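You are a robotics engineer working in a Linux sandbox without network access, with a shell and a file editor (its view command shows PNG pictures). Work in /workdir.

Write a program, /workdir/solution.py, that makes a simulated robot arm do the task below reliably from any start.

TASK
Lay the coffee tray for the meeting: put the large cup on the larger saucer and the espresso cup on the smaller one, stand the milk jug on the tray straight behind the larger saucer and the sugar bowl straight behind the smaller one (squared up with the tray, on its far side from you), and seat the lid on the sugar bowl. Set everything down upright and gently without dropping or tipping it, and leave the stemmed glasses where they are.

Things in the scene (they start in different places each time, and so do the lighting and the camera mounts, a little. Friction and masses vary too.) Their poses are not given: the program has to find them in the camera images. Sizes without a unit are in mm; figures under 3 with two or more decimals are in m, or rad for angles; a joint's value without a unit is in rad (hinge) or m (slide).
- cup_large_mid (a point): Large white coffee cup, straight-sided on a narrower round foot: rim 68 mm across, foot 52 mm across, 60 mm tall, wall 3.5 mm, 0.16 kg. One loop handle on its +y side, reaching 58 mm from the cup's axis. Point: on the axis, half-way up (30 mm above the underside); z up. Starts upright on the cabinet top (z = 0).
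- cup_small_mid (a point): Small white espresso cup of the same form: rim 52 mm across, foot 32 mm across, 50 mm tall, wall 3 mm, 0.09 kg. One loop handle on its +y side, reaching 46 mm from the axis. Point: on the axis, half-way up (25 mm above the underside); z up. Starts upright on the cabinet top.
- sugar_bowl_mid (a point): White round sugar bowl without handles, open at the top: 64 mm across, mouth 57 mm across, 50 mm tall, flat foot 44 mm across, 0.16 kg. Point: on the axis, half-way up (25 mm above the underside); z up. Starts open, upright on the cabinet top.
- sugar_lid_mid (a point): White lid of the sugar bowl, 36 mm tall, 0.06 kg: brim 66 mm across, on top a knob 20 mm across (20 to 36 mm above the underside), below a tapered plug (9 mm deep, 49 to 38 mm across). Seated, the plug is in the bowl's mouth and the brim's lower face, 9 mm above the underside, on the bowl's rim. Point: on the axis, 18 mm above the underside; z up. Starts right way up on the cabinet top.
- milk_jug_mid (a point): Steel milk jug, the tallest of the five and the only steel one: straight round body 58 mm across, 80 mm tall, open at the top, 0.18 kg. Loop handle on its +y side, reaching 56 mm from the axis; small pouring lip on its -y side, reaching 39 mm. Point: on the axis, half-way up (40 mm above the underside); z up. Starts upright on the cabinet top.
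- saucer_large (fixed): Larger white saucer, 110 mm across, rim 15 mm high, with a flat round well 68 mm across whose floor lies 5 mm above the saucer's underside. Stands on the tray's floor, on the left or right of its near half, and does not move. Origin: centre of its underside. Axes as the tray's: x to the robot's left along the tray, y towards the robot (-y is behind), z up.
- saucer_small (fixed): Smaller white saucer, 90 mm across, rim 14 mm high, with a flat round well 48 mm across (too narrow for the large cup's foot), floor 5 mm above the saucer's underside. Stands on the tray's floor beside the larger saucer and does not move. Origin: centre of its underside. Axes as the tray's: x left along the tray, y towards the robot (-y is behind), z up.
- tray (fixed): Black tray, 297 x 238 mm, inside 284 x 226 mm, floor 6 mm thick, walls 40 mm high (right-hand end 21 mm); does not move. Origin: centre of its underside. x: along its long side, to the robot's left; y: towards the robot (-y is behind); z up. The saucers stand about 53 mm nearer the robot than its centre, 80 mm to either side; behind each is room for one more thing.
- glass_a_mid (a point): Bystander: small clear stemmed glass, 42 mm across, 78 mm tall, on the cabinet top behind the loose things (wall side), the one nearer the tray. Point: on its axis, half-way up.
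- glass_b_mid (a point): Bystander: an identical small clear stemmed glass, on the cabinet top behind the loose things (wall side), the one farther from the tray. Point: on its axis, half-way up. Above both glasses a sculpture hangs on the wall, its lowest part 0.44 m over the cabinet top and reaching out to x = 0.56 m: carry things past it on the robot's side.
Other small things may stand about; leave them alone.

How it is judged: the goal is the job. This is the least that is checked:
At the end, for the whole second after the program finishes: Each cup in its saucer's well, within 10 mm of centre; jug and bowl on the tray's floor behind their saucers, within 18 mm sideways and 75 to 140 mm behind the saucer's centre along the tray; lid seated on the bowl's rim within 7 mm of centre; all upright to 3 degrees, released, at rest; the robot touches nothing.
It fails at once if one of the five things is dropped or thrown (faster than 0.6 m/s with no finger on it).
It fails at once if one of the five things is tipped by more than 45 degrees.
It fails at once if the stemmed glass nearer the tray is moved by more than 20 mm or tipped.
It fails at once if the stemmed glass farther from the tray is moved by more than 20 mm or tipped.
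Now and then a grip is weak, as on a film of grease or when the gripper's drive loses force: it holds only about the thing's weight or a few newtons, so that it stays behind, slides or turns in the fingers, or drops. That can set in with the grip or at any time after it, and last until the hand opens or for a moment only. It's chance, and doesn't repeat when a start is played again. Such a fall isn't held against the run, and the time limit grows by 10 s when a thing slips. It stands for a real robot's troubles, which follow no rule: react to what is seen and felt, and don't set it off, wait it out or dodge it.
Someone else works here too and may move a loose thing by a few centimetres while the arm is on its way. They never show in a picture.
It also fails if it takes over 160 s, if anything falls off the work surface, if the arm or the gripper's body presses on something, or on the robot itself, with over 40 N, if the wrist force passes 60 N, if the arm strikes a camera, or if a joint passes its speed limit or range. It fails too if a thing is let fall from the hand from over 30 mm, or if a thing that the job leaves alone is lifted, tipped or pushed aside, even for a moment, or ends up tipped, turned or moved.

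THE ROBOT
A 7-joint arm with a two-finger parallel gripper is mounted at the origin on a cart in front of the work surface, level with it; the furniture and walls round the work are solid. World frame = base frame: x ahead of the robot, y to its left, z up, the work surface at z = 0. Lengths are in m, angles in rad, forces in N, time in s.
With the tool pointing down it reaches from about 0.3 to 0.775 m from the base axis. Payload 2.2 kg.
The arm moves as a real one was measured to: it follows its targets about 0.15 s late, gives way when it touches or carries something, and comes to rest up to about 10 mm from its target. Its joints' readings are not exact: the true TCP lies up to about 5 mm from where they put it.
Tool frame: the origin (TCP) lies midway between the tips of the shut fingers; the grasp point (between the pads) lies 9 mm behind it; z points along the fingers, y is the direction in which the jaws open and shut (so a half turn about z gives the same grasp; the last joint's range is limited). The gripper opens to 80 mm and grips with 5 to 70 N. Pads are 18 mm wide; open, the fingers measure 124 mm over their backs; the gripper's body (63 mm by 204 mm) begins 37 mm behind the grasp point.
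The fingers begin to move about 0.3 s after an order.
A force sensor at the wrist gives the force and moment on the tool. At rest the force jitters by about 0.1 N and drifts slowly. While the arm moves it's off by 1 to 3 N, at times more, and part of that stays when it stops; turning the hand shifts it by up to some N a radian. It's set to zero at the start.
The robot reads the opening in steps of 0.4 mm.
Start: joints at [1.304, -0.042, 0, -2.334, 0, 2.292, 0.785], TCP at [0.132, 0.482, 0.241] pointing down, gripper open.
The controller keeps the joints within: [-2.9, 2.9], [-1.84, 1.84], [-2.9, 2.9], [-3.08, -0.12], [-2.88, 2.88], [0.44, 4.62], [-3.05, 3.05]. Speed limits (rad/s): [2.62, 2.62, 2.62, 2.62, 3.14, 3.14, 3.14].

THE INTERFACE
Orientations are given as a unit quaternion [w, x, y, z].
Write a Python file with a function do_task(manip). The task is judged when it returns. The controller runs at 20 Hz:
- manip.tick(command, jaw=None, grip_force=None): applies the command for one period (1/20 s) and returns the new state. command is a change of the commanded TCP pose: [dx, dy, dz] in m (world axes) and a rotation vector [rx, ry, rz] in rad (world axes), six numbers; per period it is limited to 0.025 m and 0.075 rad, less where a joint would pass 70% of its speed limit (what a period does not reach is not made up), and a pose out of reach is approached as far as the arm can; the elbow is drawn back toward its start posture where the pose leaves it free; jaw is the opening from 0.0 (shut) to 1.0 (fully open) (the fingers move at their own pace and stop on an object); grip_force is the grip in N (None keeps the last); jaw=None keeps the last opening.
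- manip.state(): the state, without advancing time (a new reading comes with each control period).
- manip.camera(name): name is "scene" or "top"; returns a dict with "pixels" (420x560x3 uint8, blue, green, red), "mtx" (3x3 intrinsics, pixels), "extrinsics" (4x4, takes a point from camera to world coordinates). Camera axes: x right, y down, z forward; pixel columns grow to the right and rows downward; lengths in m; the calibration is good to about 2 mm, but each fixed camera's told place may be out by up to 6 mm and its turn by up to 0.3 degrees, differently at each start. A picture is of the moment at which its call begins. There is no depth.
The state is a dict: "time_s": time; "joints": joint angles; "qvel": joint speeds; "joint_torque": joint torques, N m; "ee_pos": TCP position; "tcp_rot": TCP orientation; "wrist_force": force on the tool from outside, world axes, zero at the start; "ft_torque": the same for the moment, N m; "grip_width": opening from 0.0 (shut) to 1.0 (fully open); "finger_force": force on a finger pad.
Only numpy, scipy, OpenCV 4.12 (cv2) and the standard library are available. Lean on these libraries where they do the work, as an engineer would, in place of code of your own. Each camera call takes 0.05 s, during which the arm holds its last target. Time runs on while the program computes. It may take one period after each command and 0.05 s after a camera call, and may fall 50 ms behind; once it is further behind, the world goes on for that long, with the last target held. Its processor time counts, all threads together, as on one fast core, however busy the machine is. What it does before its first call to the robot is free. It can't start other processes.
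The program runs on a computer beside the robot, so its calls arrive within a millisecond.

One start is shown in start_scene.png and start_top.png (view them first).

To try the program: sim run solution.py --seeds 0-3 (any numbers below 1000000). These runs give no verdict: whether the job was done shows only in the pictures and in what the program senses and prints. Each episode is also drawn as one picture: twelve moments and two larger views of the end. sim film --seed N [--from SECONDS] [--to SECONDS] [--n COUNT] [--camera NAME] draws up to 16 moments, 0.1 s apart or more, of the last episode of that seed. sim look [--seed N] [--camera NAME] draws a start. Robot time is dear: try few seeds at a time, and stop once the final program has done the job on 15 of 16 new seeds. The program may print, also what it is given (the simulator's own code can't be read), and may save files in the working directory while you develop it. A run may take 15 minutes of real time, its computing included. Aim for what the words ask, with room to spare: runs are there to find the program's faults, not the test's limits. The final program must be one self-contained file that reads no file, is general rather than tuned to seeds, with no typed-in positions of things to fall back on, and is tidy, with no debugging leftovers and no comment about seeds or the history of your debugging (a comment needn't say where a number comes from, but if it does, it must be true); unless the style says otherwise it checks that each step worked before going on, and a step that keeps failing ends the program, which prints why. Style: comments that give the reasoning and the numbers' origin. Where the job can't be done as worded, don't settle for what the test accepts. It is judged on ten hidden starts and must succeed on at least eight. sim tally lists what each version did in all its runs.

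View /workdir/start_scene.png

View /workdir/start_top.png

```bash
cd /workdir; ls -la; sim --help; nproc; python3 -V
```

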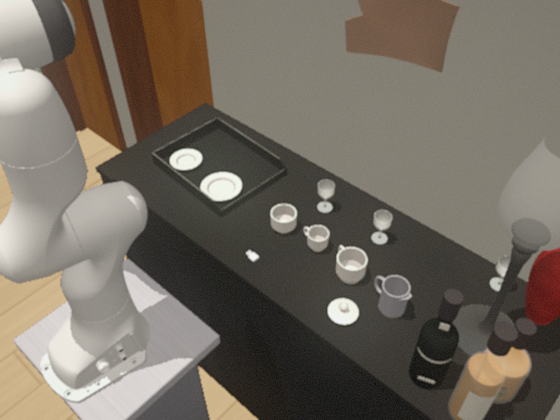

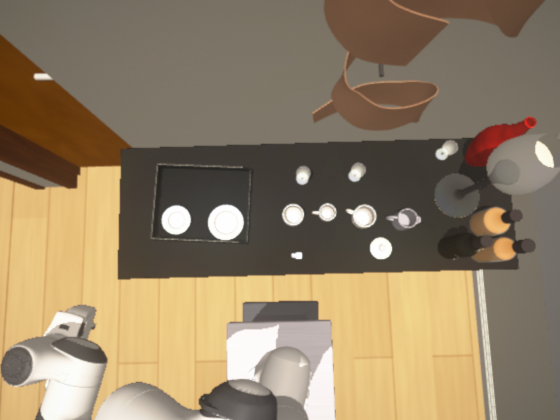

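```text
total 608
drwxr-xr-x  3 agent agent   4096 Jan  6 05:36 .
drwxr-xr-x 23 root  root    4096 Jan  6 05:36 ..
drwxr-xr-x  2 agent agent   4096 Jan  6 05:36 pics
-rw-r--r--  1 agent agent 381147 Jan  1  1970 start_scene.png
-rw-r--r--  1 agent agent 224968 Jan  1  1970 start_top.png
usage: sim [-h] {run,look,film,tally} ...

positional arguments:
  {run,look,film,tally}

options:
  -h, --help            show this help message and exit
4
Python 3.13.15
```

```bash
cd /workdir; sim run --help; sim look --help; sim film --help; sim tally; ls pics; python3 -c "
import cv2
for n in ['scene','top']:
    a=cv2.imread(f'start_{n}.png');print(a.shape)
"; pip list 2>/dev/null
```

```text
usage: sim run [-h] [--seeds SEEDS] [--film] program

positional arguments:
  program

options:
  -h, --help     show this help message and exit
  --seeds SEEDS
  --film
usage: sim look [-h] [--seed SEED] [--camera CAMERA]

options:
  -h, --help       show this help message and exit
  --seed SEED
  --camera CAMERA
usage: sim film [-h] [--seed SEED] [--from START] [--to STOP] [--n N]
                [--camera CAMERA]

options:
  -h, --help       show this help message and exit
  --seed SEED
  --from START
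  --to STOP
  --n N
  --camera CAMERA
no runs yet
(420, 560, 3)
(420, 560, 3)
```

```bash
cd /workdir; mkdir -p dev data; cat > dev/cap.py <<'E'
import numpy as np, pickle, time, os
def do_task(manip):
    s=manip.state(); print(s)
    out={'state':s}
    for n in ['scene','top']:
        out[n]=[manip.camera(n) for _ in range(4)]
        print(out[n][0]['mtx'],out[n][0]['extrinsics'])
    pickle.dump(out,open(f'/workdir/data/cap_{time.time():.3f}.pkl','wb'))
E
time sim run dev/cap.py --seeds 0-3; ls data pics
```

```text
seed 0: ran (1.7 s)
  peaks (forces smoothed over 0.04 s; joint_speed as a share of its limit): {'wrist_N': 0.03, 'joint_speed': 0.0}
  printed:
    {'time_s': 0.0, 'joints': array([ 1.30388626e+00, -4.23323810e-02,  1.26023218e-04, -2.33587122e+00,
           -1.71168862e-07,  2.29235905e+00,  7.85425717e-01]), 'qvel': array([-7.20988532e-04, -4.70730570e-05, -4.19943502e-04, -1.42322154e-04,
            4.98982774e-04,  1.09137867e-03,  1.59564933e-04]), 'joint_torque': array([-1.41728100e-02, -2.68136892e+01, -3.14838567e-02,  2.10528994e+01,
            4.67525373e-01,  2.36267823e+00,  9.04109932e-02]), 'ee_pos': array([0.1316475 , 0.48169571, 0.24078465]), 'tcp_rot': array([ 3.60115417e-04,  7.94876680e-01,  6.06770727e-01, -4.67226871e-04]), 'wrist_force': array([0., 0., 0.]), 'ft_torque': array([-0.00275461, -0.00178178, -0.00414337]), 'finger_force': 0.0, 'grip_width': 1.000248447204969}
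    [[552.3749109    0.         276.77612621]
     [  0.         552.3749109  206.01467633]
     [  0.           0.           1.        ]] [[ 0.66918263 -0.53380343  0.51696084 -0.24077174]
     [-0.7426876  -0.45732369  0.4891525  -0.69719824]
     [-0.02469284 -0.71127276 -0.70248226  1.01530252]
     [ 0.          0.          0.          1.        ]]
    [[437.05006759   0.         275.09736709]
     [  0.         437.05006759 211.16360335]
     [  0.           0.           1.        ]] [[ 0.00261514 -0.98722863  0.15928842  0.28407415]
     [-0.99999422 -0.0029281  -0.00173007  0.00297853]
     [ 0.00217438 -0.15928297 -0.98723057  1.3543821 ]
     [ 0.          0.          0.          1.        ]]
seed 1: ran (1.7 s)
  peaks (forces smoothed over 0.04 s; joint_speed as a share of its limit): {'wrist_N': 0.03, 'joint_speed': 0.0}
  printed:
    {'time_s': 0.0, 'joints': array([ 1.30390272e+00, -4.23173015e-02,  1.03076266e-04, -2.33588760e+00,
            4.47696244e-06,  2.29240258e+00,  7.85393194e-01]), 'qvel': array([-0.00061785,  0.00021487,  0.00092572,  0.00046785,  0.00058752,
            0.000556  ,  0.00036164]), 'joint_torque': array([-1.22081862e-02, -2.67990705e+01, -2.44561305e-02,  2.10703013e+01,
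            4.80547496e-01,  2.36829282e+00,  9.01821042e-02]), 'ee_pos': array([0.13165043, 0.48169638, 0.24077389]), 'tcp_rot': array([ 3.54673307e-04,  7.94869711e-01,  6.06779862e-01, -4.63792243e-04]), 'wrist_force': array([0., 0., 0.]), 'ft_torque': array([ 0.00408872, -0.00935479,  0.00276771]), 'finger_force': 0.0, 'grip_width': 1.000248447204969}
    [[552.3749109    0.         276.77612621]
     [  0.         552.3749109  206.01467633]
     [  0.           0.           1.        ]] [[ 0.67841964 -0.51338334  0.52553244 -0.22460064]
     [-0.73466799 -0.4710295   0.48825624 -0.6788134 ]
     [-0.00312134 -0.71733448 -0.69672197  1.01797166]
     [ 0.          0.          0.          1.        ]]
    [[437.05006759   0.         275.09736709]
     [  0.         437.05006759 211.16360335]
     [  0.           0.           1.        ]] [[-0.01914745 -0.99066405  0.13497451  0.28385038]
     [-0.9998084   0.01842301 -0.00661434 -0.00771207]
     [ 0.00406596 -0.1350753  -0.99082699  1.34989835]
     [ 0.          0.          0.          1.        ]]
seed 2: ran (1.7 s)
  peaks (forces smoothed over 0.04 s; joint_speed as a share of its limit): {'wrist_N': 0.03, 'joint_speed': 0.0}
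  printed:
    {'time_s': 0.0, 'joints': array([ 1.30392486e+00, -4.23167383e-02,  1.13658991e-04, -2.33587276e+00,
           -1.34248971e-05,  2.29241578e+00,  7.85404159e-01]), 'qvel': array([ 0.00042401,  0.00049628,  0.00058688, -0.00065652,  0.00050045,
            0.00019611,  0.00014361]), 'joint_torque': array([-1.44365364e-02, -2.68124888e+01, -4.63048843e-02,  2.10527399e+01,
            4.71530313e-01,  2.36367038e+00,  7.45985935e-02]), 'ee_pos': array([0.13163891, 0.4817088 , 0.24078116]), 'tcp_rot': array([ 3.51862115e-04,  7.94859527e-01,  6.06793216e-01, -4.48651245e-04]), 'wrist_force': array([0., 0., 0.]), 'ft_torque': array([ 0.00102973,  0.00537216, -0.00292588]), 'finger_force': 0.0, 'grip_width': 1.000248447204969}
    [[552.3749109    0.         276.77612621]
     [  0.         552.3749109  206.01467633]
     [  0.           0.           1.        ]] [[ 0.68267602 -0.51263498  0.52072914 -0.2454367 ]
     [-0.73071884 -0.48073303  0.48471201 -0.69749821]
     [ 0.00185137 -0.71140786 -0.70277694  1.02389468]
     [ 0.          0.          0.          1.        ]]
    [[437.05006759   0.         275.09736709]
     [  0.         437.05006759 211.16360335]
     [  0.           0.           1.        ]] [[-0.02912626 -0.98746969  0.15509764  0.2701223 ]
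     [-0.99954855  0.02991715  0.00276709 -0.01523663]
     [-0.0073725  -0.15494703 -0.98789527  1.37876732]
     [ 0.          0.          0.          1.        ]]
seed 3: ran (1.7 s)
  peaks (forces smoothed over 0.04 s; joint_speed as a share of its limit): {'wrist_N': 0.03, 'joint_speed': 0.0}
  printed:
    {'time_s': 0.0, 'joints': array([ 1.30390891e+00, -4.23196989e-02,  9.72245567e-05, -2.33587463e+00,
            2.66226747e-05,  2.29239391e+00,  7.85409348e-01]), 'qvel': array([ 5.58433118e-05,  6.35485754e-04,  2.50014281e-05, -4.92303125e-04,
            1.58734674e-04, -4.08536865e-04,  5.16301519e-05]), 'joint_torque': array([ 4.05221180e-04, -2.68062461e+01, -3.86726393e-02,  2.10393894e+01,
            4.71150254e-01,  2.37215542e+00,  9.32330826e-02]), 'ee_pos': array([0.13164893, 0.48170058, 0.24077991]), 'tcp_rot': array([ 3.45941270e-04,  7.94878951e-01,  6.06767761e-01, -4.66242495e-04]), 'wrist_force': array([0., 0., 0.]), 'ft_torque': array([-0.00272122, -0.00378298, -0.00578484]), 'finger_force': 0.0, 'grip_width': 1.000248447204969}
    [[552.3749109    0.         276.77612621]
     [  0.         552.3749109  206.01467633]
     [  0.           0.           1.        ]] [[ 0.70605077 -0.4848764   0.51612711 -0.23588372]
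     [-0.70787266 -0.50403822  0.49483508 -0.68582208]
     [ 0.02021394 -0.71473096 -0.69910732  1.02815869]
     [ 0.          0.          0.          1.        ]]
    [[437.05006759   0.         275.09736709]
     [  0.         437.05006759 211.16360335]
     [  0.           0.           1.        ]] [[-0.01239126 -0.98976056  0.14219879  0.28537261]
     [-0.99991314  0.01290404  0.00268441 -0.01566276]
     [-0.00449186 -0.14215317 -0.98983448  1.37368423]
     [ 0.          0.          0.          1.        ]]
4 run
data:
cap_1799213824.985.pkl
cap_1799213825.186.pkl
cap_1799213825.458.pkl
cap_1799213825.913.pkl

pics:

real	0m12.940s
user	0m0.026s
sys	0m0.007s
```

```bash
cd /workdir; sim run dev/cap.py --seeds 4-11 >/dev/null; i=0; for f in $(ls data/cap_*.pkl); do mv $f data/s$i.pkl; i=$((i+1)); done; cat > dev/mont.py <<'E'
import pickle,cv2,numpy as np
T=[];S=[]
for i in range(12):
    d=pickle.load(open(f'data/s{i}.pkl','rb'))
    T.append(cv2.resize(d['top'][0]['pixels'][125:295,100:500],None,fx=2,fy=2,interpolation=cv2.INTER_CUBIC))
    S.append(cv2.resize(d['scene'][0]['pixels'][90:380,120:500],None,fx=1.5,fy=1.5,interpolation=cv2.INTER_CUBIC))
    a=np.array([c['pixels'] for c in d['top']],float); print(a.std(0,ddof=1).mean(), [np.abs(c['extrinsics']-d['top'][0]['extrinsics']).max() for c in d['top']])
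cv2.imwrite('pics/T.png',np.vstack([np.hstack(T[i:i+2]) for i in range(0,12,2)]))
cv2.imwrite('pics/S.png',np.vstack([np.hstack(S[i:i+3]) for i in range(0,12,3)]))
E
python3 dev/mont.py; ls /workdir /workdir/pics
```

View /workdir/pics/T.png

View /workdir/pics/S.png

```text
0.4092904835178981 [np.float64(0.0), np.float64(0.0), np.float64(0.0), np.float64(0.0)]
0.38253206156346076 [np.float64(0.0), np.float64(0.0), np.float64(0.0), np.float64(0.0)]
0.39995518204710157 [np.float64(0.0), np.float64(0.0), np.float64(0.0), np.float64(0.0)]
0.3969795573874036 [np.float64(0.0), np.float64(0.0), np.float64(0.0), np.float64(0.0)]
0.42784621344682405 [np.float64(0.0), np.float64(0.0), np.float64(0.0), np.float64(0.0)]
0.44311697085761587 [np.float64(0.0), np.float64(0.0), np.float64(0.0), np.float64(0.0)]
0.42824721124851084 [np.float64(0.0), np.float64(0.0), np.float64(0.0), np.float64(0.0)]
0.4132594127446095 [np.float64(0.0), np.float64(0.0), np.float64(0.0), np.float64(0.0)]
0.39440293937485155 [np.float64(0.0), np.float64(0.0), np.float64(0.0), np.float64(0.0)]
0.4184851558058216 [np.float64(0.0), np.float64(0.0), np.float64(0.0), np.float64(0.0)]
0.4110059554646432 [np.float64(0.0), np.float64(0.0), np.float64(0.0), np.float64(0.0)]
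0.4563306659366285 [np.float64(0.0), np.float64(0.0), np.float64(0.0), np.float64(0.0)]
/workdir:
data
dev
pics
start_scene.png
start_top.png

/workdir/pics:
S.png
T.png
```

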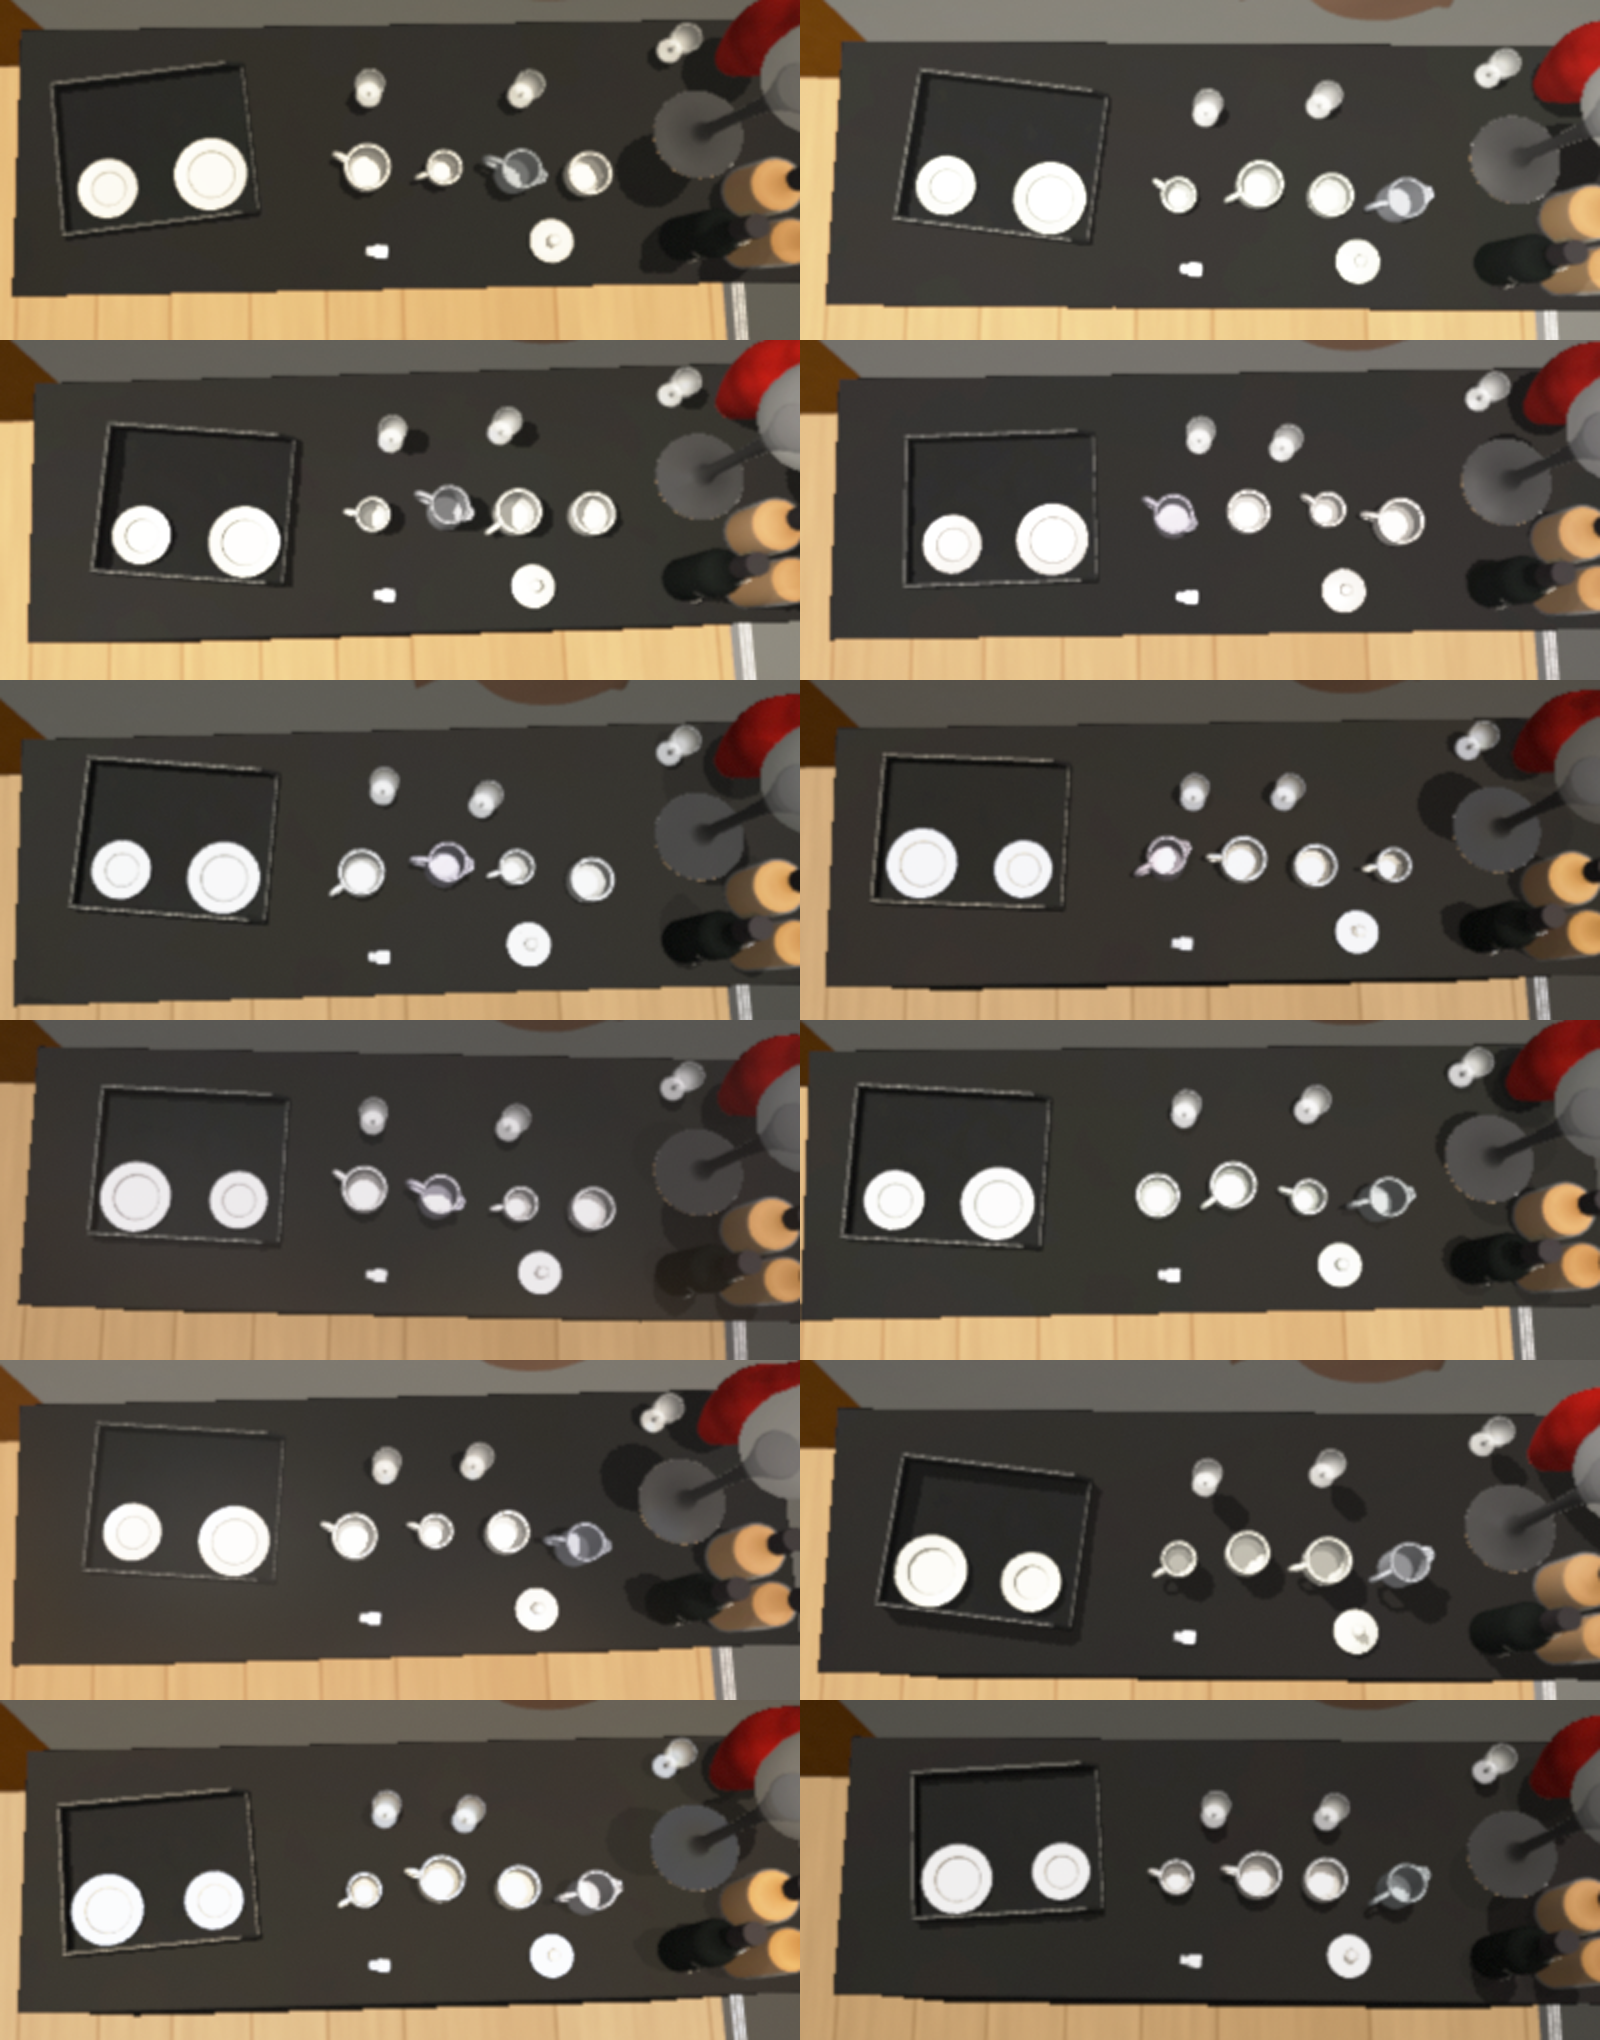

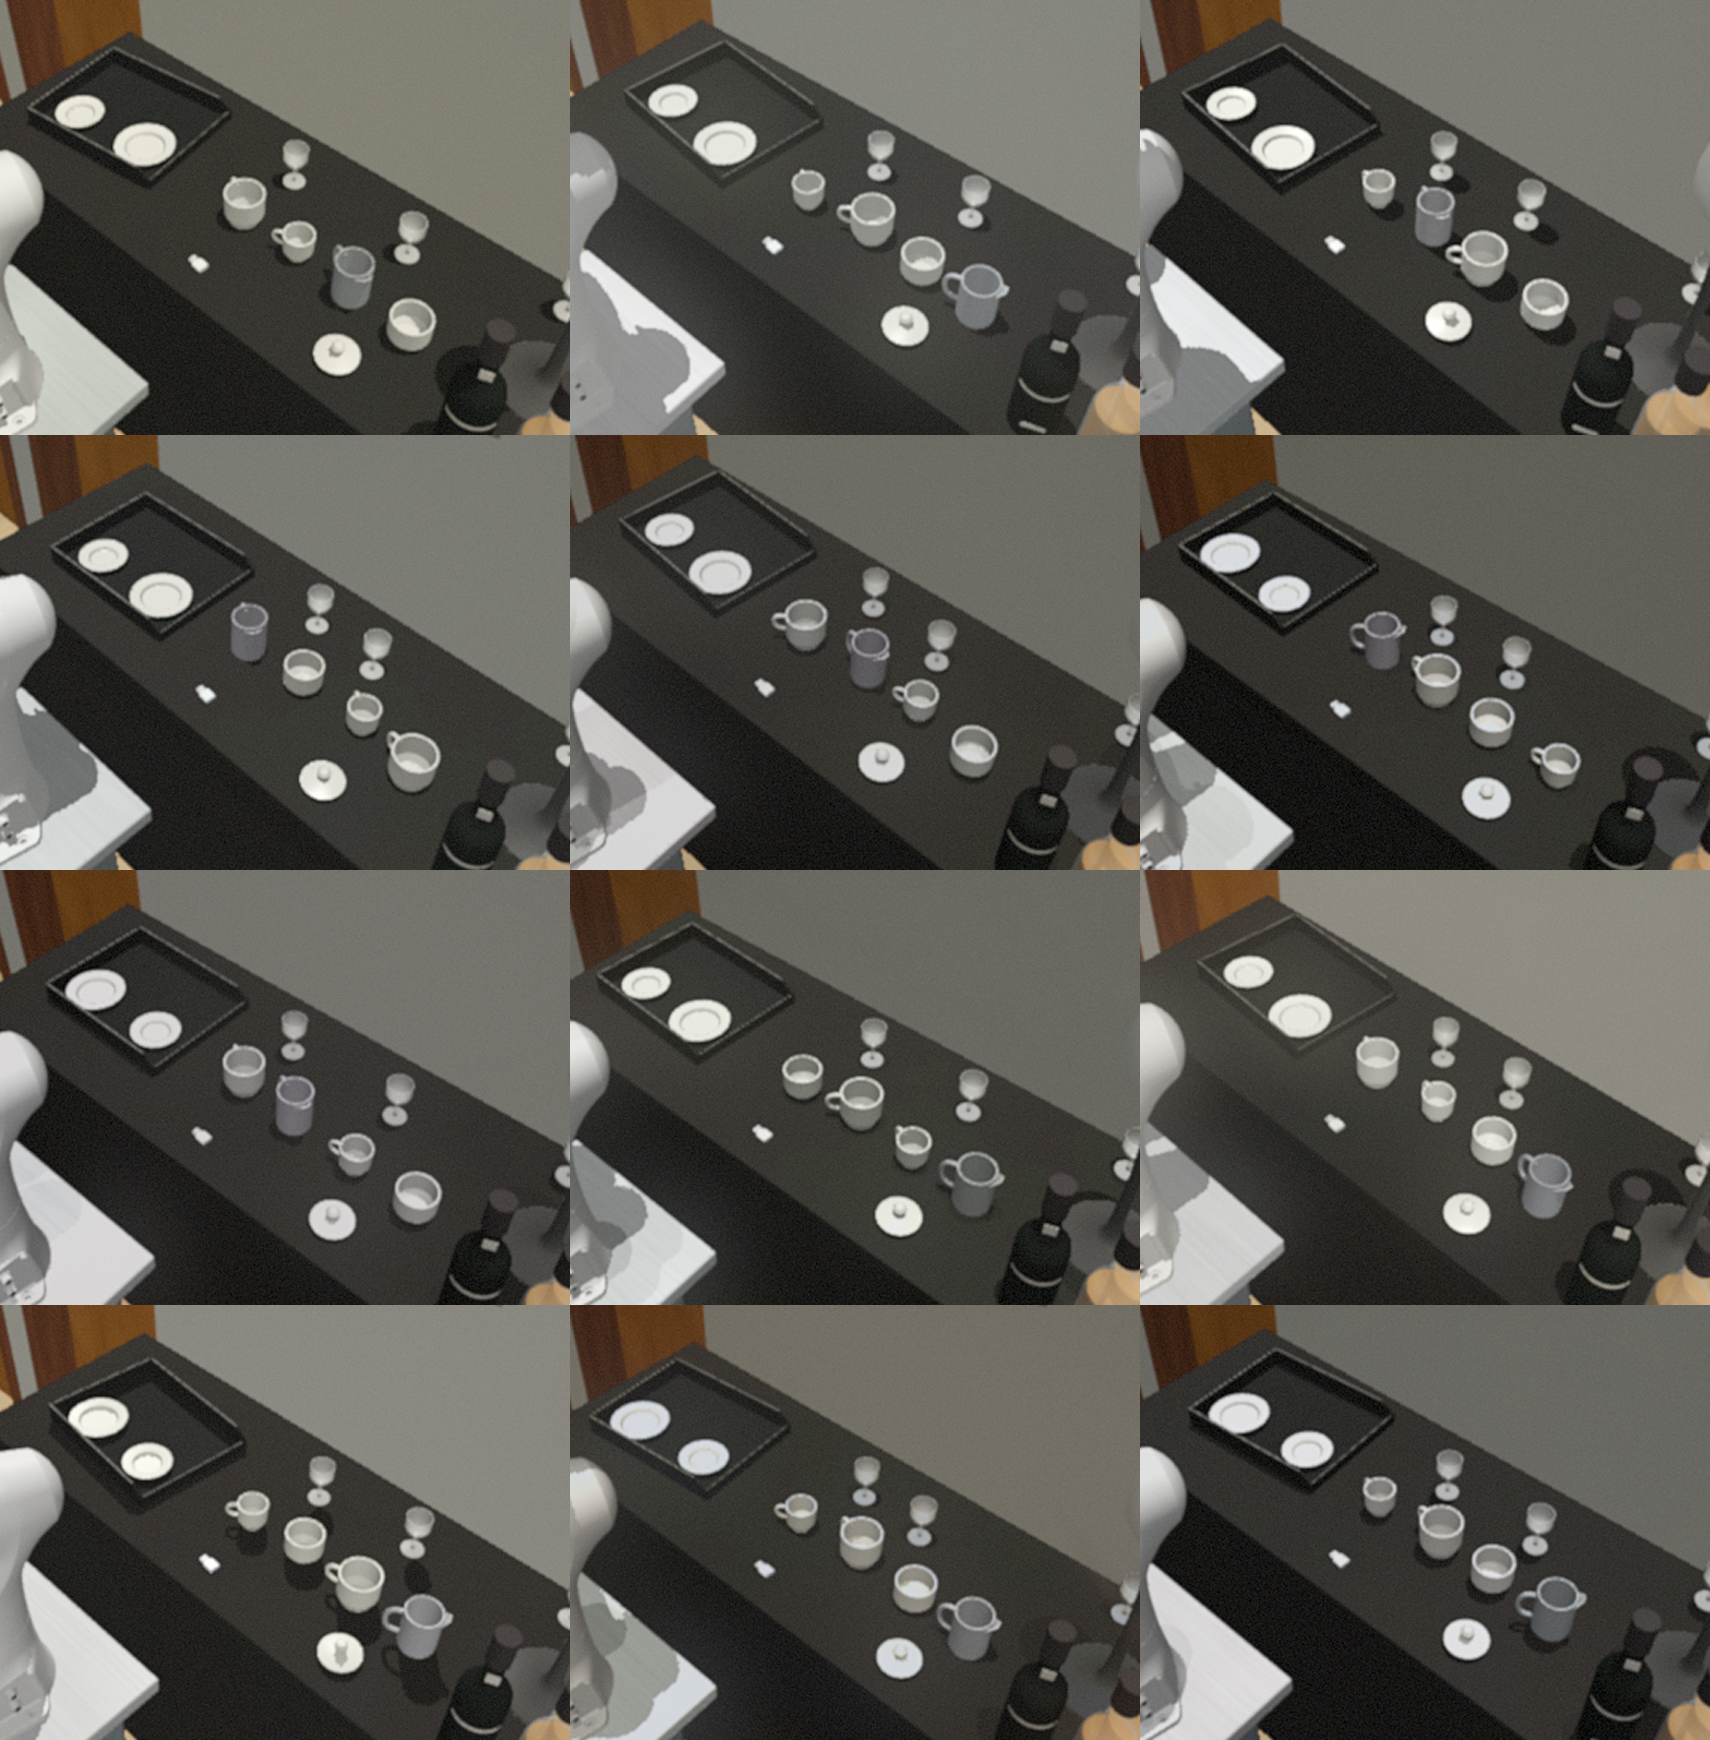

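```bash
cd /workdir; cat > dev/z.py <<'E'
import pickle,cv2,numpy as np
d=pickle.load(open('data/s1.pkl','rb'))
def rect(c,z=0,s=0.001):
    K=c['mtx'];T=np.linalg.inv(c['extrinsics'])
    X,Y=np.meshgrid(np.arange(.8,.25,-s),np.arange(.6,-.7,-s),indexing='ij')
    P=np.stack([X,Y,0*X+z],-1)@T[:3,:3].T+T[:3,3];P=P@K.T
    im=cv2.remap(c['pixels'],(P[...,0]/P[...,2]).astype('f'),(P[...,1]/P[...,2]).astype('f'),cv2.INTER_CUBIC)
    for i in range(0,550,100): im[i,::4]=(0,255,0)
    for i in range(0,1300,100): im[::4,i]=(0,255,0)
    return im
cv2.imwrite('pics/R.png',np.vstack([rect(d['top'][0]),rect(d['scene'][0])]))
a=np.mean([c['pixels'] for c in d['scene']],0).astype('u1')[165:330,260:430]
b=np.mean([c['pixels'] for c in d['top']],0).astype('u1')[160:275,260:430]
cv2.imwrite('pics/Z.png',cv2.resize(np.vstack([a,b]),None,fx=6,fy=6,interpolation=cv2.INTER_CUBIC))
E
python3 dev/z.py
```

View /workdir/pics/R.png

View /workdir/pics/Z.png

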